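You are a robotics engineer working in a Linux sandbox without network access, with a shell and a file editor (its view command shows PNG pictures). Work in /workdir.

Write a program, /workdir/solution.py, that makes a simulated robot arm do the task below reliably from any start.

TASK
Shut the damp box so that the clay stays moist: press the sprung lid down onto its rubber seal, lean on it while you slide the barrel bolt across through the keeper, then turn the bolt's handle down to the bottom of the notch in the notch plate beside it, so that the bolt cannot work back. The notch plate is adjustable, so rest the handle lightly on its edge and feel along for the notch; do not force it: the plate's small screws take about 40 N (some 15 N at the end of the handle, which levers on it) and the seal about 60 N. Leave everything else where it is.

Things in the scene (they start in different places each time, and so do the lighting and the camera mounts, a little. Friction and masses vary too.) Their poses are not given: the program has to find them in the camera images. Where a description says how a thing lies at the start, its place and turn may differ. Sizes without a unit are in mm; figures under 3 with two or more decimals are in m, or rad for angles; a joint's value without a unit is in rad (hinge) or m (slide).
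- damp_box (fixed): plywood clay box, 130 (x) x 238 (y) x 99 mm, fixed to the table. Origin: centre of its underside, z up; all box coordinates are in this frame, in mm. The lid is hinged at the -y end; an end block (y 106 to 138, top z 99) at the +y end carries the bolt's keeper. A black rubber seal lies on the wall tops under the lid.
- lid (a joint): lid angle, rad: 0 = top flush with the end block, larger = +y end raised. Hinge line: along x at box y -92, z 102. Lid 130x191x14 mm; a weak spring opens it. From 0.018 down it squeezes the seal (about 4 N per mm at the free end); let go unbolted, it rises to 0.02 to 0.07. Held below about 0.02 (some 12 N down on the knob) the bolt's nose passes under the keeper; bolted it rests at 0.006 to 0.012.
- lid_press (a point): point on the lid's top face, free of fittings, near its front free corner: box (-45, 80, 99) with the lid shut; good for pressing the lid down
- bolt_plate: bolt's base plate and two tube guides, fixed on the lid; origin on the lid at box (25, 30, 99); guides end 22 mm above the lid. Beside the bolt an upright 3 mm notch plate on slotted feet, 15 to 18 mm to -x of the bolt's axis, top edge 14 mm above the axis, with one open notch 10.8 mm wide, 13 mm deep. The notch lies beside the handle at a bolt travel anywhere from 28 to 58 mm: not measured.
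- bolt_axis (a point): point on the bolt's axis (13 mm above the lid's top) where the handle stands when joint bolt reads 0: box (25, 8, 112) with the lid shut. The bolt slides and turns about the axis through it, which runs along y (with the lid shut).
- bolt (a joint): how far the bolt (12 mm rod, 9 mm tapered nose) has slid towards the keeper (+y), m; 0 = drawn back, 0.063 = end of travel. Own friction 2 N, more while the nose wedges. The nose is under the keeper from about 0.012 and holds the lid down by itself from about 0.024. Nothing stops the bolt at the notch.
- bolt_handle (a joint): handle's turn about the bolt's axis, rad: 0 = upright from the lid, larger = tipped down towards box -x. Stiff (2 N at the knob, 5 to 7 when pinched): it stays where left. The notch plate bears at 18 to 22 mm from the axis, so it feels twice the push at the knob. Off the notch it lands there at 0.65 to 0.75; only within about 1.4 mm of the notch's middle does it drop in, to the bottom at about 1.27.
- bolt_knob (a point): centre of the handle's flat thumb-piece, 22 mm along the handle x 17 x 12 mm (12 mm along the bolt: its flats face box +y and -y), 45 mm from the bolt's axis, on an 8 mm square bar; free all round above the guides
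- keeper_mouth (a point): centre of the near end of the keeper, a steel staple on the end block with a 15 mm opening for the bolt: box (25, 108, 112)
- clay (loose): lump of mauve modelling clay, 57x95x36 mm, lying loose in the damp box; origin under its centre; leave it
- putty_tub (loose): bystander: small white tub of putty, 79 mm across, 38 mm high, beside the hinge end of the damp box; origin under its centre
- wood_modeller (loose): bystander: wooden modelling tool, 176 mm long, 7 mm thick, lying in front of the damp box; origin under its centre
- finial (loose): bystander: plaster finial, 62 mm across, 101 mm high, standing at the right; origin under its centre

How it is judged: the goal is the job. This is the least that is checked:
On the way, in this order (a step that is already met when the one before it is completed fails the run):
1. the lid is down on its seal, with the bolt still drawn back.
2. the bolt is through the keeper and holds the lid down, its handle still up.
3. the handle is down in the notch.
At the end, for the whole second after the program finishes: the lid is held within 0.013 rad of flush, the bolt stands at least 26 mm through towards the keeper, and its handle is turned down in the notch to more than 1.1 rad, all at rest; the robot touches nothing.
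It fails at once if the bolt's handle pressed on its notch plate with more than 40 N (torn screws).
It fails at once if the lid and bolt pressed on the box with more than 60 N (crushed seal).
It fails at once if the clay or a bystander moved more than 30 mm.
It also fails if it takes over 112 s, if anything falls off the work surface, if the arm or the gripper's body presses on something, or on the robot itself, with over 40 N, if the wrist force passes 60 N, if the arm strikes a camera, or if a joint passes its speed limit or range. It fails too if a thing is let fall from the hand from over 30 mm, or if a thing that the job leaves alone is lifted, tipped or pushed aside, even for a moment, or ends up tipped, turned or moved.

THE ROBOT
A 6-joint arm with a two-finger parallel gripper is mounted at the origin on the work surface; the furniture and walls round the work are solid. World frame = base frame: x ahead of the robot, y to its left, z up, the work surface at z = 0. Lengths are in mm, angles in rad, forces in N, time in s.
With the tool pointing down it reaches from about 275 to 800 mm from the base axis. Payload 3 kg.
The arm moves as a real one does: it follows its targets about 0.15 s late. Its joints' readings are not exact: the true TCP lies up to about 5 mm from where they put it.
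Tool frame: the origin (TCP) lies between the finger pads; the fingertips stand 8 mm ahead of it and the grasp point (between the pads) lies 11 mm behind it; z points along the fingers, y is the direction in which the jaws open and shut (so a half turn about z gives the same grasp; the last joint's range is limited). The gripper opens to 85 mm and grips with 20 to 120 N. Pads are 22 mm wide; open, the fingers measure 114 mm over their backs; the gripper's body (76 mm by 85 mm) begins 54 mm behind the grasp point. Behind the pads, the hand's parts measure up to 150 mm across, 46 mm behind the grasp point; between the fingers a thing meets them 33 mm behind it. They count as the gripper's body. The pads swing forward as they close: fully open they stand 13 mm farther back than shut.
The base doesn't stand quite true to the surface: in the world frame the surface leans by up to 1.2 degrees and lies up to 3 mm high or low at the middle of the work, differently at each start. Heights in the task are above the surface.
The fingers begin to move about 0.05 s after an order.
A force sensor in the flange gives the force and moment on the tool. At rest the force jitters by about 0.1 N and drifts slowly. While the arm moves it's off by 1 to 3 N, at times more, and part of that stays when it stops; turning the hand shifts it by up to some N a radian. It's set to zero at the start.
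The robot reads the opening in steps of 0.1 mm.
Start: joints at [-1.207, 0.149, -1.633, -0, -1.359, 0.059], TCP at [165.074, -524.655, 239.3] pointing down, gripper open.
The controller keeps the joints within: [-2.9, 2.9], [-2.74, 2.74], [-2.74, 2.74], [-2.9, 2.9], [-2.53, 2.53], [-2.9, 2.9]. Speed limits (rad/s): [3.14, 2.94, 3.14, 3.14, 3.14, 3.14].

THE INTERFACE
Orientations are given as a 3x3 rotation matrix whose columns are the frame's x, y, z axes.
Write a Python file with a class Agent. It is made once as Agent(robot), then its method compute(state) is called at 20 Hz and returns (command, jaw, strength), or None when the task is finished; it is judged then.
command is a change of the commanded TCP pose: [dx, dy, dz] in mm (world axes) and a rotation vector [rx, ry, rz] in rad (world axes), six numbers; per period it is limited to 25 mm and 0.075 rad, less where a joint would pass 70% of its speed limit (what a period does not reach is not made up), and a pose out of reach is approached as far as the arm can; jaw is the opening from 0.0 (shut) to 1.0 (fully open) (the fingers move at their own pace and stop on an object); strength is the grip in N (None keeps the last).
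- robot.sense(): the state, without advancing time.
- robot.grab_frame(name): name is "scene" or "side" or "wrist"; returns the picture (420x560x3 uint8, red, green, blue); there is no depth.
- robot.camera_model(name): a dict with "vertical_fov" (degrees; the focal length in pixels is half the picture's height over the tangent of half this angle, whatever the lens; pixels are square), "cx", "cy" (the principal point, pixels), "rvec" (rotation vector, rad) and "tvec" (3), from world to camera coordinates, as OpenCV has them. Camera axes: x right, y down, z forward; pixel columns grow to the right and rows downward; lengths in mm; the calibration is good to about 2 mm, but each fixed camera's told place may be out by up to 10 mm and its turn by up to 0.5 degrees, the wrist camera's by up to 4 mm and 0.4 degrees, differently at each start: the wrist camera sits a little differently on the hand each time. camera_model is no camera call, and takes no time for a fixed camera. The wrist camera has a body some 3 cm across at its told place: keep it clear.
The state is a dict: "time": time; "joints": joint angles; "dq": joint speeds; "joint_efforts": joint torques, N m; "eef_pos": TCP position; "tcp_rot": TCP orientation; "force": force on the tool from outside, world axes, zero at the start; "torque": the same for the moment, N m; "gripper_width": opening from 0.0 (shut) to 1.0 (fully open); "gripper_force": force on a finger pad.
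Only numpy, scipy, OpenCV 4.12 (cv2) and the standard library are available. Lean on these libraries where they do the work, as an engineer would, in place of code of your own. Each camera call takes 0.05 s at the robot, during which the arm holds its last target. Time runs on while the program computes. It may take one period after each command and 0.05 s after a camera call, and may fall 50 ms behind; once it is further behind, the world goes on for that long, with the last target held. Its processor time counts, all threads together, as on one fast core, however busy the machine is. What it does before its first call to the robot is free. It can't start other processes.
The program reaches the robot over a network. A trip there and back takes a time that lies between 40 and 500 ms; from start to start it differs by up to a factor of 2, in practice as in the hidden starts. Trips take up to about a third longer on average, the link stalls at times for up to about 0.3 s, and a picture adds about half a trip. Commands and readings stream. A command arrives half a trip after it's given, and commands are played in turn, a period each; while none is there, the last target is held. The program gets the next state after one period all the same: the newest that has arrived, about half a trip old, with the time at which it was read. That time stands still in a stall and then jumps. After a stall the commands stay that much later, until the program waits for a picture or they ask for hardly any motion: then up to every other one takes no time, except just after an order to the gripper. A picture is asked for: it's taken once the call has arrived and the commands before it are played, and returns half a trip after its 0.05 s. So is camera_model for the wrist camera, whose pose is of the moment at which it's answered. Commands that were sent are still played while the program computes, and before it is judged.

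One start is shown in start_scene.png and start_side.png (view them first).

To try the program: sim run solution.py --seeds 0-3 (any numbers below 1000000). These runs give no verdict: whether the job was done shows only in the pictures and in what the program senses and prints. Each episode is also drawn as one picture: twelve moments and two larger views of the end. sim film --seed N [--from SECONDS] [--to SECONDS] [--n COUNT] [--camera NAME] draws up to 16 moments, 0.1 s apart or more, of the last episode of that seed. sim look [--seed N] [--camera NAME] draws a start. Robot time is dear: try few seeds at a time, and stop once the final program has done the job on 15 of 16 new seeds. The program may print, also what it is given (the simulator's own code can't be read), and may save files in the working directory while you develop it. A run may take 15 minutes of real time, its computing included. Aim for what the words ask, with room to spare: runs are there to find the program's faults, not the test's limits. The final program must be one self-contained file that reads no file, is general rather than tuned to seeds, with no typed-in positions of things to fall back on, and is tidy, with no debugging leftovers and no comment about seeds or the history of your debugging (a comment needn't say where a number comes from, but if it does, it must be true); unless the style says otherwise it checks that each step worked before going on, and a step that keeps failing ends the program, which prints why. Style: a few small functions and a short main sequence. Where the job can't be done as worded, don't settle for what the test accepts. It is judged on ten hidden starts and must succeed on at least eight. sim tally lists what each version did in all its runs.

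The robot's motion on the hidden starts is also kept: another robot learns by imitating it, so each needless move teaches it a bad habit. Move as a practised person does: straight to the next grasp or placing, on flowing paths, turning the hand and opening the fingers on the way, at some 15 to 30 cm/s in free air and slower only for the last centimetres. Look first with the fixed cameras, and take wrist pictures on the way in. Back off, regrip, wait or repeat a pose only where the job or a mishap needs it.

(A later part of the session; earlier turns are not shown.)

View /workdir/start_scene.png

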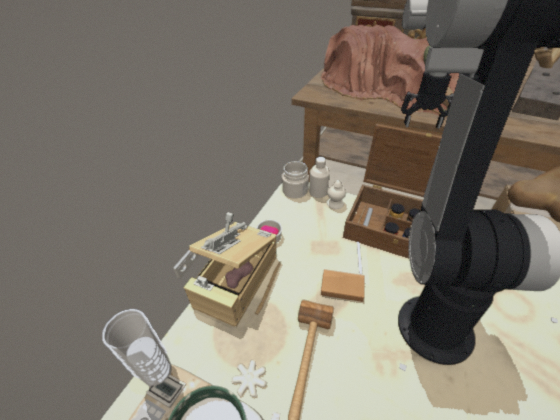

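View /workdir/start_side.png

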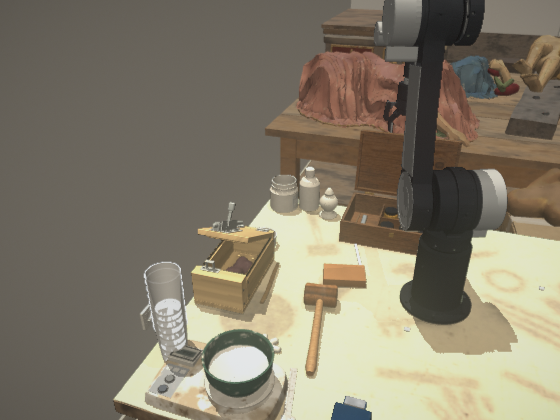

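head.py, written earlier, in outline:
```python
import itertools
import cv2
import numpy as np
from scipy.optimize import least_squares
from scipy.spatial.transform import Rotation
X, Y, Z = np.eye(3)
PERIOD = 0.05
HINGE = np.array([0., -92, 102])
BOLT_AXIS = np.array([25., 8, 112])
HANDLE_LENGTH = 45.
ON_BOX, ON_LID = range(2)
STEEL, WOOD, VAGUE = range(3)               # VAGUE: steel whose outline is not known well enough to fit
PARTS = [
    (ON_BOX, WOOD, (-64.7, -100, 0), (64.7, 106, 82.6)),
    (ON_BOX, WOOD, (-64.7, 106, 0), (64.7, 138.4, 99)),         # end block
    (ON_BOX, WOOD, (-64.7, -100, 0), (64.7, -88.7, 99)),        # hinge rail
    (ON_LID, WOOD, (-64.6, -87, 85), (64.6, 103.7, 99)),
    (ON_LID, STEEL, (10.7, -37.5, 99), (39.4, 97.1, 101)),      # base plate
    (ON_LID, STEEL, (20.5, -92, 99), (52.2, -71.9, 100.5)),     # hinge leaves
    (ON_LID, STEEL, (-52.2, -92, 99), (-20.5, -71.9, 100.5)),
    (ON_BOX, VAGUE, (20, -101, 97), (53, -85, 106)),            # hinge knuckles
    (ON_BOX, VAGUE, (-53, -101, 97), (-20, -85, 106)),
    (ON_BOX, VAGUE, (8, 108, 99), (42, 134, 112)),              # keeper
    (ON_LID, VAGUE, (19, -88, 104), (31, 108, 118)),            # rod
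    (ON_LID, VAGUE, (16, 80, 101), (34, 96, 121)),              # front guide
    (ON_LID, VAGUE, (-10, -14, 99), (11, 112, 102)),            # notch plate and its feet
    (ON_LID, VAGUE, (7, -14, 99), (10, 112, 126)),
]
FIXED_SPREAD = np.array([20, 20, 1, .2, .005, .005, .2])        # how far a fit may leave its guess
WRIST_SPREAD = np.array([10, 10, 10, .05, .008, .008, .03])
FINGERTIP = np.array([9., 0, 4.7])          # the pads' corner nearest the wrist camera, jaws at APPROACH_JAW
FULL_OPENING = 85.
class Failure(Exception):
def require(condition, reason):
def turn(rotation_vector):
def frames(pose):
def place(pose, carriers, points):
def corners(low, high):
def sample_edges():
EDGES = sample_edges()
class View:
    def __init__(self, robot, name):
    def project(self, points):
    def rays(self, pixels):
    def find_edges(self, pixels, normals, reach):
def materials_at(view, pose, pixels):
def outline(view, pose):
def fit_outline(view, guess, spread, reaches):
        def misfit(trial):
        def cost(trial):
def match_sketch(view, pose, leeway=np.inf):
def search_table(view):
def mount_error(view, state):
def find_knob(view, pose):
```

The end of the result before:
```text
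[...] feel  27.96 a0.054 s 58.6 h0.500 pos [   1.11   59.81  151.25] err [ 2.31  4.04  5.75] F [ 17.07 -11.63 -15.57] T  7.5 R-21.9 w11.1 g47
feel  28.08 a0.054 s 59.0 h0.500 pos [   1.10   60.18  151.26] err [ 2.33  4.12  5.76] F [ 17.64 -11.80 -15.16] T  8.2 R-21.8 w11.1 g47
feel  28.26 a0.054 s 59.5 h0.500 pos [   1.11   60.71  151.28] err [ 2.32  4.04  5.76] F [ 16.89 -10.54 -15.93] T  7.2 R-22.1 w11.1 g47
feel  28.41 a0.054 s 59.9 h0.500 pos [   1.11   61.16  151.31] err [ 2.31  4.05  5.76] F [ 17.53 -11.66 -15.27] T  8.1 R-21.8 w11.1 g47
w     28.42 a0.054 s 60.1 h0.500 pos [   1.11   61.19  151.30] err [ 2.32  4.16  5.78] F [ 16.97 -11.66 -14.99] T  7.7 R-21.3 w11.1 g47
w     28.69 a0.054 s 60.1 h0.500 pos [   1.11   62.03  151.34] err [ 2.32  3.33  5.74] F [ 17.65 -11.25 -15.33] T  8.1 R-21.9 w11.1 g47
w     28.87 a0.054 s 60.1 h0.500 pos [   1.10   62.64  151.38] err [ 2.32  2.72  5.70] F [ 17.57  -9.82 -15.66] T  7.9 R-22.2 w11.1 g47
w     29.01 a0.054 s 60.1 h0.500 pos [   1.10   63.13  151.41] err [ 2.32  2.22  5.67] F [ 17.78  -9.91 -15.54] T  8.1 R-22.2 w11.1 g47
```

```bash
cd /workdir; cat > kin.py <<'E'
from head import *
import pickle,glob,sys
np.set_printoptions(precision=3,suppress=True,linewidth=220)
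def fk(q,p):
    # axes at zero: Z, -Y, -Y, X(forearm), ...
    R=np.eye(3);t=np.zeros(3);ax=[];org=[]
    A=[Z,-Y,Y*p[9],Z*p[10],Y*p[11],Z*p[12]]
    off=[np.zeros(3),np.array([p[0],0,p[1]]),np.array([p[2],p[7],p[3]]),np.array([p[4],0,p[5]]),np.zeros(3),np.zeros(3)]
    A[1]=Y*p[13]
    for a,o,x in zip(A,off,q):
        t=t+R@o;ax.append(R@a);org.append(t);R=R@turn(a*x)
    t=t+R@np.array([0,p[8],p[6]])
    J=np.array([np.r_[np.cross(a,t-o),a] for a,o in zip(ax,org)]).T
    return t,R,J
if __name__=='__main__':
    S=[l[0] for f in sorted(glob.glob('d/w*'))[:3] for l in pickle.load(open(f,'rb'))[1][::6]]+[l[1] for l in pickle.load(open(sorted(glob.glob('d/e_*'))[0],'rb'))[1][::20]]
    out=[]
    for sg in itertools.product((1,-1),repeat=4):
        f=lambda p:np.concatenate([fk(s['joints'],np.r_[p,sg[0],sg[1],sg[2],1,sg[3]])[0]-s['eef_pos'] for s in S])
        r=least_squares(f,[0,200,0,400,0,400,250,0,0],max_nfev=20);out.append((r.cost,sg,r.x))
    for o in sorted(out,key=lambda o:o[0])[:3]:print(o)
    c,sg,x=min(out,key=lambda o:o[0])
    for s6 in(1,-1):
        p=np.r_[x,sg[0],sg[1],sg[2],s6,sg[3]]
        print([fk(s['joints'],p)[1].T@s['tcp_rot'] for s in (S[0],S[-1])])
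E
python3 kin.py
```

View /workdir/pics/film_7_0.png

```text
(np.float64(744.6574041374772), (-1, 1, -1, 1), array([ 24.751, 260.859,  -8.723, 363.635, -32.693, 480.656, 316.287,  -9.27 , -24.298]))
(np.float64(1529.1912423959993), (1, -1, -1, -1), array([1068.509,  215.544,   49.811, -404.36 ,  849.136,  593.561, -314.517,  -20.323,  -12.103]))
(np.float64(1709.7948072576623), (-1, -1, 1, 1), array([128.557, 272.873,  33.046, 383.572, 620.404, 348.234, 301.905,  -1.066, -30.275]))
[array([[-1., -0., -0.],
       [ 0., -1.,  0.],
       [-0.,  0.,  1.]]), array([[-1., -0.,  0.],
       [ 0., -1., -0.],
       [ 0., -0.,  1.]])]
[array([[-0.993,  0.118, -0.   ],
       [-0.118, -0.993, -0.   ],
       [-0.   ,  0.   ,  1.   ]]), array([[-0.658,  0.753,  0.   ],
       [-0.753, -0.658,  0.   ],
       [ 0.   , -0.   ,  1.   ]])]
```

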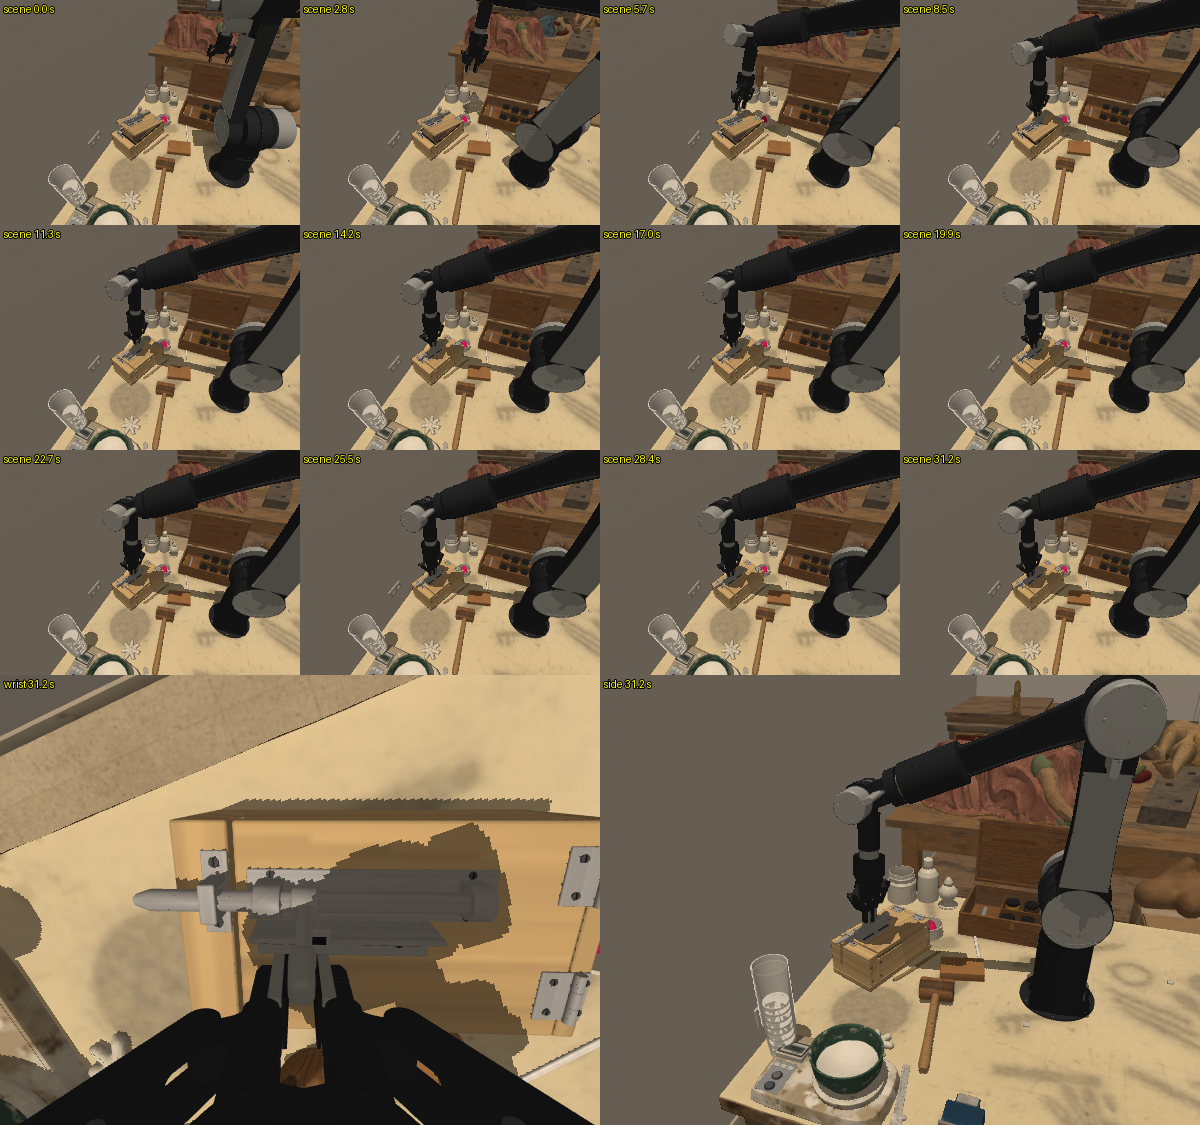

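```bash
cd /workdir; cat > kin.py <<'E'
from head import *
import pickle,glob,sys
np.set_printoptions(precision=2,suppress=True,linewidth=250,floatmode='fixed',sign=' ')
def fk(q,p):
    R=np.eye(3);t=np.zeros(3);ax=[];org=[]
    A=[Z,Y,-Y,Z,-Y,Z]
    off=[np.zeros(3),np.array([p[0],0,p[1]]),np.array([p[2],p[7],p[3]]),np.array([p[4],0,p[5]]),np.array([p[9],0,0]),np.array([p[10],p[8],0])]
    for a,o,x in zip(A,off,q):
        t=t+R@o;ax.append(R@a);org.append(t);R=R@turn(a*x)
    t=t+R@np.array([0,0,p[6]])
    J=np.array([np.r_[np.cross(a,t-o),a] for a,o in zip(ax,org)]).T
    return t,R@np.diag([-1,-1,1.]),J
S=[l[0] for f in sorted(glob.glob('d/w*'))[:3] for l in pickle.load(open(f,'rb'))[1][::6]]+[l[1] for l in pickle.load(open(sorted(glob.glob('d/e_*'))[0],'rb'))[1][::20]]
r=least_squares(lambda p:np.concatenate([fk(s['joints'],p)[0]-s['eef_pos'] for s in S]),[0,200,0,400,0,400,250,0,0,0,0]);P=r.x;print(r.cost,P)
if __name__=='__main__':
  sh,log,q,bias=pickle.load(open(sorted(glob.glob('d/e_*'))[int(sys.argv[1])],'rb'))
  for tag,st,p,R,j,F in log[::int(sys.argv[2])][:int(sys.argv[3])]:
    t,Rm,J=fk(st['joints'],P);e=np.linalg.solve(J,np.r_[p-st['eef_pos'],Rotation.from_matrix(R@st['tcp_rot'].T).as_rotvec()])
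    ext=J[:3].T@(st['force']-bias)/1000
    if tag:print('%-6s%5.2f'%(tag,st['time']),'e',e*1000,'q',(st['joints']-log[90][1]['joints'])[[0,1,2,4]]*1000,'tau',st['joint_efforts'][[0,1,2,3,4]],'ext',ext[[0,1,2,3,4]])
E
python3 kin.py -1 4 115
```

```text
1.225135877558365e-18 [ -0.00 282.99  -0.00 376.83  -0.00 504.30 310.57  18.08 -50.44   0.00  -0.00]
down   3.86 e [  0.79   5.48  -4.16   5.51   7.64 -17.75] q [-47.43 -40.56  56.64 -98.52] tau [ 11.28   5.26   9.38   3.51   2.16] ext [-0.11 -0.03  0.20 -0.05  0.15]
down   4.82 e [ 3.10  2.80 -4.20  2.92  6.44 -2.78] q [-46.52 -34.99  52.52 -90.84] tau [ 11.69   6.57   8.89   3.54   2.28] ext [ 0.04  0.04  0.01  0.03  0.04]
down   5.03 e [ 22.76  13.11 -27.19   9.37  42.19  -0.75] q [-46.52 -34.90  52.50 -90.84] tau [ 11.51   7.07   8.61   3.75   2.25] ext [ 0.04  0.04 -0.05  0.02 -0.00]
down   5.22 e [ 44.52  26.21 -54.25  14.23  85.01   3.38] q [-44.39 -32.88  49.48 -85.39] tau [ 14.02  10.00   6.40   3.55   2.64] ext [-0.38 -0.22  0.56 -0.19  0.28]
down   5.42 e [ 38.81  30.32 -48.80  14.14  82.70  -0.05] q [-29.17 -23.61  32.14 -57.37] tau [ 13.91  10.91   7.00   3.74   2.79] ext [ 0.05  0.39 -0.50 -0.02 -0.06]
grip   5.62 e [ 15.39  17.18 -19.64   7.41  38.68  -1.73] q [ -5.51  -5.41   6.09 -11.54] tau [ 11.38   5.77   9.92   3.59   2.18] ext [ 0.08  0.07 -0.22  0.03 -0.12]
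grip   5.83 e [ 2.52  3.91 -3.93  1.82  8.70 -2.09] q [ 7.33  8.94 -8.73 18.58] tau [ 10.73   2.88   9.76   3.49   1.94] ext [-0.23  0.03  0.14 -0.13  0.16]
grip   6.03 e [-0.01 -0.06 -0.37  0.16  0.78 -1.21] q [  9.86  12.96 -12.24  26.51] tau [ 11.47   4.54   8.45   3.59   2.17] ext [-0.05 -0.11  0.26 -0.00  0.12]
grip   6.22 e [ 0.02 -0.02 -0.41  0.19  0.62 -0.56] q [  9.82  12.92 -12.20  26.67] tau [ 11.42   4.31   7.59   3.81   2.74] ext [-1.10 -1.46  1.02 -0.64 -0.37]
swing  6.42 e [ 0.76 -0.01 -0.45 -0.63  0.92  0.69] q [  9.81  12.93 -12.19  26.65] tau [ 11.54   4.39   6.82   3.95   3.07] ext [-1.02 -1.50  1.13 -0.58 -0.33]
swing  7.27 e [ 16.44   0.54  -0.41 -19.19   6.08  21.95] q [  9.84  12.90 -12.82  27.64] tau [ 11.84   4.84   6.55   4.20   2.96] ext [-0.06 -2.72  2.03  0.13 -0.75]
swing  7.46 e [ 47.46   1.62  -1.68 -56.09  18.47  63.68] q [ 10.13  12.93 -12.80  27.67] tau [ 14.16   5.25   6.39   2.91   3.22] ext [-0.80 -2.58  2.08 -0.34 -0.52]
swing  7.67 e [ 76.94   4.43  -2.75 -98.80  29.50 104.91] q [ 20.97  12.91 -12.82  31.77] tau [16.11  9.15  5.21 -3.28  3.42] ext [-1.50 -1.89  0.76 -0.95 -0.93]
swing  7.85 e [  96.95    9.61   -2.31 -124.37   33.84  132.95] q [ 43.82  14.07 -13.79  40.43] tau [16.87  9.29  6.48 -3.70  3.15] ext [-1.49 -2.99  2.48 -0.80 -0.48]
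swing  8.07 e [  95.56   15.57   -0.87 -125.50   27.84  134.04] q [ 83.84  19.26 -14.10  52.91] tau [15.53  9.63  6.15 -3.47  3.09] ext [-1.40 -2.96  2.23 -0.82 -0.65]
swing  8.22 e [  94.08   20.35    0.53 -125.93   22.79  134.32] q [114.19  24.76 -14.08  61.09] tau [16.81 10.54  6.71 -3.76  2.85] ext [-1.69 -3.43  2.98 -1.02 -0.41]
swing  8.45 e [ 62.41  18.86   2.84 -87.67   9.08  92.18] q [158.96  35.81 -14.03  71.24] tau [15.00 10.65  9.56 -3.53  2.11] ext [-1.45 -4.19  4.38 -0.94  0.10]
press  8.66 e [ 29.93  11.59   3.99 -46.59  -0.04  46.89] q [193.66  46.88 -13.99  77.53] tau [13.29 10.17 13.11 -3.34  1.28] ext [-1.56 -4.71  6.12 -1.13  1.11]
press  8.87 e [ 11.45   5.72   4.41 -22.84  -3.95  20.97] q [215.02  54.80 -13.93  80.74] tau [11.29  8.83 15.54 -2.78  0.61] ext [-0.85 -5.44  7.58 -0.82  1.69]
press  9.06 e [  8.17   4.69   4.64 -18.58  -4.81  16.12] q [221.41  57.25 -13.90  81.64] tau [12.31 10.20 16.22 -2.90  0.42] ext [-0.88 -5.74  8.07 -0.89  1.85]
press  9.27 e [  7.75   4.69   4.90 -18.05  -5.11  15.35] q [224.95  58.65 -13.91  82.05] tau [12.35 10.59 16.85 -3.00  0.23] ext [-0.69 -6.12  8.87 -0.82  2.19]
press  9.45 e [  7.97   4.88   5.14 -18.36  -5.37  15.70] q [227.86  59.86 -13.89  82.41] tau [12.25 10.69 17.38 -3.03  0.17] ext [-0.60 -6.15  8.93 -0.78  2.21]
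press  9.67 e [  7.62   4.86   5.40 -17.94  -5.68  15.29] q [231.30  61.30 -13.89  82.79] tau [12.32 10.88 18.05 -2.96  0.07] ext [-0.82 -6.29  9.09 -0.95  2.23]
press  9.86 e [  7.76   4.99   5.65 -18.00  -5.91  15.47] q [234.27  62.61 -13.87  83.09] tau [12.28 10.90 18.60 -2.90 -0.01] ext [-0.75 -6.29  9.19 -0.94  2.31]
press 10.02 e [  8.37   5.26   5.97 -19.05  -5.87  16.28] q [236.74  63.78 -13.92  83.10] tau [12.25 10.34 19.08 -3.07 -0.12] ext [-0.60 -6.00  8.31 -0.82  1.82]
press 10.25 e [  7.80   5.10   6.19 -18.21  -5.92  15.49] q [240.38  65.42 -13.86  83.15] tau [12.23 10.93 19.78 -3.02 -0.01] ext [-0.58 -6.76  9.55 -0.89  2.21]
w     10.45 e [  5.47   4.37   6.23 -14.89  -5.98  11.96] q [243.46  66.56 -13.82  83.16] tau [12.24 12.49 20.43 -2.91  0.02] ext [-0.50 -8.10 11.11 -0.96  2.37]
w     10.67 e [  2.19   2.92   5.62 -10.29  -5.79   6.84] q [246.72  68.04 -13.20  82.93] tau [12.46 12.58 19.29 -2.80  0.04] ext [-0.72 -8.57 10.07 -1.11  1.11]
w     10.87 e [ 0.40  2.16  5.36 -7.73 -5.76  4.20] q [248.50  68.81 -12.95  82.88] tau [12.18 12.67 19.17 -2.59  0.00] ext [-0.81 -8.94 10.00 -1.18  0.74]
slide 11.07 e [ 1.11  2.43  5.68 -7.51 -5.77  4.79] q [248.67  68.84 -12.94  82.91] tau [12.32 12.89 19.23 -2.68  0.03] ext [-0.68 -8.91  9.94 -1.10  0.72]
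slide 11.27 e [ 4.66  3.62  6.99 -7.56 -5.70  8.33] q [248.69  68.84 -12.94  82.90] tau [12.35 12.92 19.25 -2.72  0.00] ext [-0.73 -8.93  9.96 -1.14  0.72]
slide 11.43 e [10.13  5.44  9.08 -7.41 -5.62 13.63] q [248.92  68.94 -12.93  82.90] tau [13.02 13.22 19.90 -2.38 -0.01] ext [-1.28 -9.04 10.17 -1.49  0.80]
slide 11.62 e [15.20  7.03 11.07 -6.86 -5.51 18.34] q [251.00  69.81 -12.23  82.88] tau [13.76 12.57 20.11 -1.97  0.02] ext [-1.69 -8.62  9.37 -1.71  0.51]
slide 11.85 e [18.14  8.04 12.26 -6.98 -5.47 21.20] q [255.97  71.63 -10.32  82.91] tau [13.95 12.63 20.10 -2.10  0.09] ext [-1.94 -8.07  9.05 -1.84  0.72]
slide 12.06 e [19.40  8.55 12.92 -7.13 -5.48 22.45] q [262.71  74.12  -7.70  82.98] tau [14.13 12.18 20.22 -2.11  0.03] ext [-1.84 -7.40  8.88 -1.75  1.15]
slide 12.27 e [19.01  8.50 12.99 -7.21 -5.45 21.98] q [270.54  77.10  -4.57  82.99] tau [14.33 11.57 20.22 -2.32  0.13] ext [-2.21 -6.92  8.51 -1.95  1.27]
slide 12.43 e [18.74  8.46 13.08 -7.32 -5.51 21.67] q [277.12  79.68  -1.88  83.06] tau [14.44 11.07 20.28 -2.38  0.08] ext [-2.15 -6.68  8.56 -1.90  1.53]
slide 12.66 e [14.80  6.93 11.82 -6.18 -5.50 17.46] q [ 285.53   83.16    1.50   83.02] tau [14.91 10.45 21.22 -1.46  0.07] ext [-2.87 -6.43  8.48 -2.34  1.69]
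slide 12.84 e [10.90  5.27 10.34 -5.84 -5.60 13.36] q [ 291.54   85.77    4.02   83.09] tau [15.23  9.62 21.32 -1.32  0.15] ext [-3.34 -5.72  7.87 -2.58  1.79]
w     13.07 e [ 5.21  2.90  7.97 -5.58 -5.61  7.54] q [ 297.28   88.24    6.50   83.06] tau [15.25  9.06 21.47 -1.23  0.23] ext [-3.54 -5.40  7.87 -2.69  2.06]
w     13.25 e [ 2.43  1.68  6.79 -5.45 -5.66  4.76] q [ 300.04   89.47    7.69   83.09] tau [15.08  8.75 21.48 -1.22  0.14] ext [-3.72 -5.23  7.53 -2.78  1.94]
relax 13.46 e [ 0.06  0.40  6.22 -3.31 -5.68  1.55] q [ 300.84   89.82    8.06   83.10] tau [15.25  8.91 21.65 -1.11  0.20] ext [-3.74 -5.05  7.28 -2.77  1.88]
relax 13.67 e [-2.03 -0.86  5.94 -0.44 -5.70 -1.69] q [ 300.86   89.82    8.06   83.11] tau [14.80  8.42 21.55 -1.04  0.18] ext [-3.73 -5.10  7.42 -2.78  1.95]
relax 13.82 e [-4.13 -2.11  5.66  2.41 -5.70 -4.86] q [ 300.87   89.81    8.05   83.10] tau [ 11.34   4.67  21.21   0.13   0.19] ext [-3.81 -5.15  7.50 -2.83  1.97]
relax 14.05 e [-6.20 -3.36  5.38  5.27 -5.69 -7.11] q [ 300.85   89.81    8.04   83.08] tau [ 5.48 -1.95 20.40  2.76  0.18] ext [-3.71 -5.04  7.13 -2.75  1.76]
relax 14.27 e [-8.34 -4.61  5.13  8.04 -5.61 -7.14] q [ 300.89   89.82    8.02   82.97] tau [ 0.13 -8.19 19.82  5.31  0.14] ext [-3.17 -4.20  5.47 -2.32  1.08]
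relax 14.43 e [-10.43  -5.87   4.90  10.50  -5.61  -7.91] q [ 300.88   89.84    7.98   82.94] tau [ -3.26 -12.01  19.28   6.15   0.17] ext [-3.45 -3.90  5.05 -2.47  0.98]
relax 14.61 e [-12.48  -7.09   4.54  10.92  -5.74  -8.46] q [ 300.83   89.82    8.05   83.04] tau [ -7.65 -16.89  18.76   6.30   0.19] ext [-3.79 -4.98  6.90 -2.78  1.63]
relax 14.83 e [-14.29  -8.32   4.21  11.09  -5.90  -8.31] q [ 300.54   89.81    8.08   83.15] tau [ -9.64 -22.74  18.08   6.46   0.12] ext [-3.63 -5.48  7.97 -2.73  2.09]
relax 15.05 e [-14.05  -9.53   3.97   9.77  -5.79  -8.15] q [ 298.19   89.82    8.05   82.95] tau [ -9.75 -28.79  17.37   5.68   0.07] ext [-2.87 -5.92  7.35 -2.23  1.21]
relax 15.23 e [-14.42 -10.70   3.66   9.98  -5.90  -8.37] q [ 296.43   89.79    8.09   82.99] tau [-10.20 -33.86  16.85   5.54   0.07] ext [-2.65 -6.75  8.32 -2.14  1.33]
relax 15.47 e [-14.19 -11.23   3.49   9.12  -6.03  -7.81] q [ 294.08   89.13    8.00   83.02] tau [-10.35 -35.33  16.11   5.31   0.01] ext [-2.37 -3.19  5.03 -1.74  1.55]
w     15.66 e [-12.23 -10.70   3.56   6.09  -6.09  -4.71] q [ 292.10   88.64    7.94   83.05] tau [-10.44 -38.61  15.53   5.09  -0.04] ext [-2.14 -1.08  3.22 -1.47  1.80]
w     15.85 e [-10.28 -10.15   3.67   3.02  -6.11  -1.63] q [ 290.15   88.11    7.85   83.05] tau [-10.49 -40.96  15.02   4.82  -0.08] ext [-1.81  0.97  1.26 -1.13  1.88]
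turn  16.05 e [ -9.13 -10.53   2.99   1.63  -6.01  -0.01] q [ 289.21   87.92    7.86   83.05] tau [-10.45 -41.70  14.88   4.66  -0.06] ext [-1.74  1.77  0.44 -1.04  1.86]
turn  16.27 e [ -7.52 -14.43  -1.75   1.51  -5.09   1.59] q [ 289.12   87.91    7.85   83.06] tau [-10.54 -41.79  14.88   4.69  -0.04] ext [-1.93  1.64  0.67 -1.17  1.95]
turn  16.40 e [ -5.10 -20.40  -9.42   1.49  -3.32   3.90] q [ 289.13   87.83    7.85   83.08] tau [-10.19 -42.45  13.99   4.74  -0.08] ext [-1.84  2.27 -0.04 -1.08  1.88]
turn  16.67 e [ -2.40 -25.10 -16.83   1.37  -2.05   6.45] q [ 289.14   86.13    6.59   84.25] tau [ -6.11 -47.98   8.31   4.65  -0.62] ext [-2.03  5.24 -1.61 -1.06  3.05]
turn  16.86 e [ -0.07 -25.28 -19.10   1.29  -4.00   8.72] q [ 289.20   80.97    1.21   88.67] tau [ -0.57 -46.55   6.53   4.63  -2.13] ext [-0.86  5.27  0.70 -0.40  4.96]
turn  17.07 e [  1.31 -21.19 -16.01  -1.21  -4.42   8.54] q [289.30  73.70  -6.58  90.73] tau [  6.22 -42.91   4.84   2.52  -1.75] ext [ 1.91  2.42  2.34  1.20  3.92]
w     17.27 e [  1.49 -15.28  -9.64  -2.27  -7.95   6.52] q [289.34  67.30 -13.59  94.42] tau [ 11.83 -40.27   2.27   1.90  -2.46] ext [ 3.19  1.02  4.05  1.92  4.14]
w     17.47 e [ -0.31 -10.83  -3.94  -2.12  -8.42   4.96] q [291.16  62.81 -19.29  94.84] tau [  9.56 -38.04   2.19   1.99  -1.80] ext [ 1.38 -0.34  6.30  0.68  4.91]
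w     17.67 e [-0.85 -9.12 -1.82 -2.12 -9.55  4.24] q [291.70  61.08 -21.40  95.96] tau [  9.58 -37.11   2.44   1.93  -1.91] ext [ 1.55 -1.27  5.86  0.78  3.75]
feel  17.85 e [-0.31 -8.80 -1.46 -2.14 -9.56  4.89] q [291.78  61.00 -21.49  95.97] tau [  9.81 -37.65   2.07   2.01  -1.78] ext [ 1.64 -0.77  5.47  0.86  3.86]
feel  18.02 e [ 0.96 -8.33 -0.90 -2.19 -9.55  6.17] q [291.75  61.00 -21.51  95.97] tau [  9.80 -37.73   2.05   1.99  -1.84] ext [ 1.61 -0.84  5.47  0.84  3.80]
feel  18.27 e [ 2.16 -7.87 -0.39 -2.20 -9.52  6.99] q [291.79  61.00 -21.48  95.96] tau [ 11.94 -36.30   2.87   1.93  -1.84] ext [ 1.71 -0.91  5.68  0.90  3.91]
feel  18.38 e [ 3.17 -7.41  0.17 -2.24 -9.51  7.51] q [292.01  61.01 -21.50  95.96] tau [ 10.75 -35.18   3.53   1.91  -1.89] ext [ 0.94 -1.02  5.63  0.41  3.79]
feel  18.67 e [ 3.33 -6.95  0.75 -2.05 -9.44  6.94] q [293.10  61.02 -21.54  95.91] tau [ 13.51 -32.23   5.36   1.88  -1.85] ext [-2.13 -0.20  4.16 -1.46  3.33]
feel  18.87 e [ 4.02 -6.46  1.31 -1.97 -9.39  7.00] q [293.65  61.01 -21.56  95.87] tau [ 14.86 -30.03   6.57   1.85  -1.84] ext [-3.34 -0.01  3.92 -2.21  3.32]
feel  19.03 e [ 4.79 -6.02  1.87 -1.94 -9.36  7.22] q [294.12  61.04 -21.57  95.85] tau [ 16.08 -28.23   7.56   1.79  -1.85] ext [-4.60  0.42  3.24 -2.97  3.15]
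feel  19.25 e [ 5.39 -5.55  2.45 -1.89 -9.31  7.09] q [294.75  61.04 -21.60  95.81] tau [ 17.71 -25.88   9.03   1.74  -1.81] ext [-5.93  0.66  2.80 -3.79  3.01]
feel  19.45 e [ 5.81 -5.10  2.99 -1.86 -9.36  7.14] q [295.57  61.07 -21.59  95.88] tau [ 18.18 -23.61  10.39   1.74  -1.88] ext [-6.41  1.28  2.44 -4.06  3.24]
feel  19.66 e [ 5.53 -4.60  3.65 -2.05 -8.99  6.81] q [297.08  61.05 -21.70  95.53] tau [ 16.66 -21.32  11.71   1.73  -1.85] ext [-4.71  1.57 -0.47 -2.91  1.04]
feel  19.87 e [ 5.35 -4.13  4.17 -2.06 -9.10  6.79] q [298.50  61.07 -21.66  95.65] tau [ 17.27 -19.07  13.00   1.66  -1.76] ext [-5.79  2.09  0.27 -3.59  2.11]
feel  20.03 e [ 5.70 -3.67  4.74 -2.07 -9.17  7.08] q [299.38  61.09 -21.67  95.73] tau [ 17.65 -17.29  14.06   1.63  -1.80] ext [-5.90  2.66  0.22 -3.64  2.55]
feel  20.23 e [ 5.92 -3.17  5.32 -2.10 -9.25  7.18] q [300.40  61.08 -21.69  95.82] tau [ 17.84 -15.09  15.36   1.62  -1.77] ext [-5.90  3.29  0.01 -3.61  2.92]
feel  20.44 e [ 6.03 -2.71  5.88 -2.12 -9.29  7.06] q [301.52  61.11 -21.69  95.87] tau [ 18.54 -12.65  16.86   1.59  -1.78] ext [-6.46  3.79  0.11 -3.95  3.43]
feel  20.65 e [ 6.20 -2.22  6.46 -2.09 -9.34  7.07] q [302.59  61.11 -21.71  95.94] tau [ 18.92 -10.32  18.22   1.55  -1.76] ext [-7.20  4.39 -0.13 -4.40  3.75]
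feel  20.86 e [ 6.36 -1.75  6.99 -2.09 -9.41  7.06] q [303.65  61.13 -21.68  96.02] tau [19.44 -7.99 19.72  1.51 -1.74] ext [-7.87  4.87 -0.22 -4.80  4.10]
feel  21.07 e [ 6.53 -1.24  7.54 -2.19 -9.08  6.94] q [304.71  61.12 -21.66  95.71] tau [19.86 -5.64 21.08  1.47 -1.72] ext [-7.39  4.73 -0.94 -4.48  3.37]
feel  21.27 e [ 5.85 -0.75  8.21 -2.29 -9.03  6.58] q [306.62  61.13 -21.76  95.66] tau [18.20 -3.31 22.41  1.46 -1.77] ext [-6.33  4.92 -2.51 -3.76  2.21]
feel  21.47 e [ 6.04 -0.27  8.81 -2.27 -9.09  6.62] q [307.65  61.14 -21.78  95.74] tau [19.01 -0.97 23.79  1.34 -1.72] ext [-7.12  5.83 -3.16 -4.22  2.45]
feel  21.66 e [ 6.24  0.24  9.37 -2.29 -9.14  6.72] q [308.68  61.13 -21.78  95.80] tau [19.10  1.20 25.10  1.40 -1.73] ext [-7.19  6.53 -3.20 -4.24  3.01]
feel  21.84 e [ 6.60  0.72  9.93 -2.35 -9.24  6.88] q [309.54  61.15 -21.76  95.92] tau [20.02  3.26 26.35  1.34 -1.76] ext [-7.35  6.81 -2.81 -4.34  3.57]
feel  22.05 e [ 6.42  0.46 10.41 -2.36 -9.18  6.94] q [310.94  61.91 -21.67  95.86] tau [18.89  1.49 27.73  1.36 -1.69] ext [-6.97  3.15  0.41 -4.30  3.15]
feel  22.15 e [ 6.87  0.87 11.04 -2.52 -8.90  7.22] q [311.72  62.01 -21.72  95.59] tau [17.81  2.09 28.45  1.31 -1.72] ext [-5.68  3.38 -1.65 -3.43  1.61]
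feel  22.44 e [ 5.96  0.91 11.56 -2.50 -8.99  6.85] q [313.84  62.47 -21.66  95.69] tau [17.87  2.90 30.24  1.26 -1.76] ext [-5.89  2.03  0.46 -3.66  2.22]
feel  22.65 e [ 6.52  1.21 12.11 -2.56 -9.00  7.39] q [314.51  62.68 -21.64  95.71] tau [18.13  3.50 31.10  1.24 -1.69] ext [-6.09  1.54  1.08 -3.82  2.33]
feel  22.87 e [ 6.41  1.07 11.98 -2.60 -8.93  7.36] q [315.83  63.32 -20.92  95.65] tau [17.82  2.52 30.44  1.25 -1.66] ext [-5.67  2.47 -0.05 -3.49  2.17]
feel  23.07 e [ 6.44  1.04 12.02 -2.64 -8.92  7.37] q [317.01  63.87 -20.38  95.66] tau [18.01  2.44 30.47  1.19 -1.64] ext [-6.09  2.67 -0.55 -3.73  1.92]
feel  23.23 e [ 6.69  1.11 12.13 -2.68 -8.92  7.56] q [317.98  64.32 -19.90  95.66] tau [18.08  2.28 30.60  1.13 -1.74] ext [-6.15  2.71 -0.42 -3.77  2.07]
feel  23.47 e [ 6.48  0.98 12.10 -2.73 -8.90  7.64] q [319.40  64.96 -19.28  95.66] tau [17.98  2.35 30.71  1.06 -1.67] ext [-6.05  2.68 -0.74 -3.70  1.77]
feel  23.67 e [ 6.45  1.01 12.16 -2.73 -8.89  7.57] q [320.63  65.45 -18.74  95.66] tau [18.10  2.15 30.77  1.05 -1.64] ext [-6.40  3.10 -1.12 -3.89  1.82]
feel  23.86 e [ 6.51  1.00 12.20 -2.80 -8.93  7.66] q [321.78  65.98 -18.19  95.70] tau [18.12  2.04 30.77  1.05 -1.70] ext [-6.06  3.10 -0.72 -3.69  2.14]
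feel  24.06 e [ 6.54  0.97 12.19 -2.83 -8.93  7.63] q [322.96  66.54 -17.58  95.71] tau [18.27  1.87 30.79  1.04 -1.63] ext [-6.20  3.42 -0.99 -3.76  2.18]
feel  24.06 e [ 7.76  1.49 12.78 -2.87 -8.91  8.86] q [322.96  66.54 -17.58  95.71] tau [18.27  1.87 30.79  1.04 -1.63] ext [-6.20  3.42 -0.99 -3.76  2.18]
feel  24.45 e [ 6.69  0.97 12.30 -2.88 -8.94  7.73] q [325.22  67.59 -16.50  95.74] tau [18.18  1.47 30.89  0.93 -1.60] ext [-6.44  3.51 -0.83 -3.91  2.40]
feel  24.67 e [ 6.84  0.98 12.39 -2.89 -8.90  7.78] q [326.28  68.10 -15.98  95.71] tau [18.53  1.52 30.98  0.91 -1.62] ext [-6.82  3.70 -1.27 -4.13  2.20]
```

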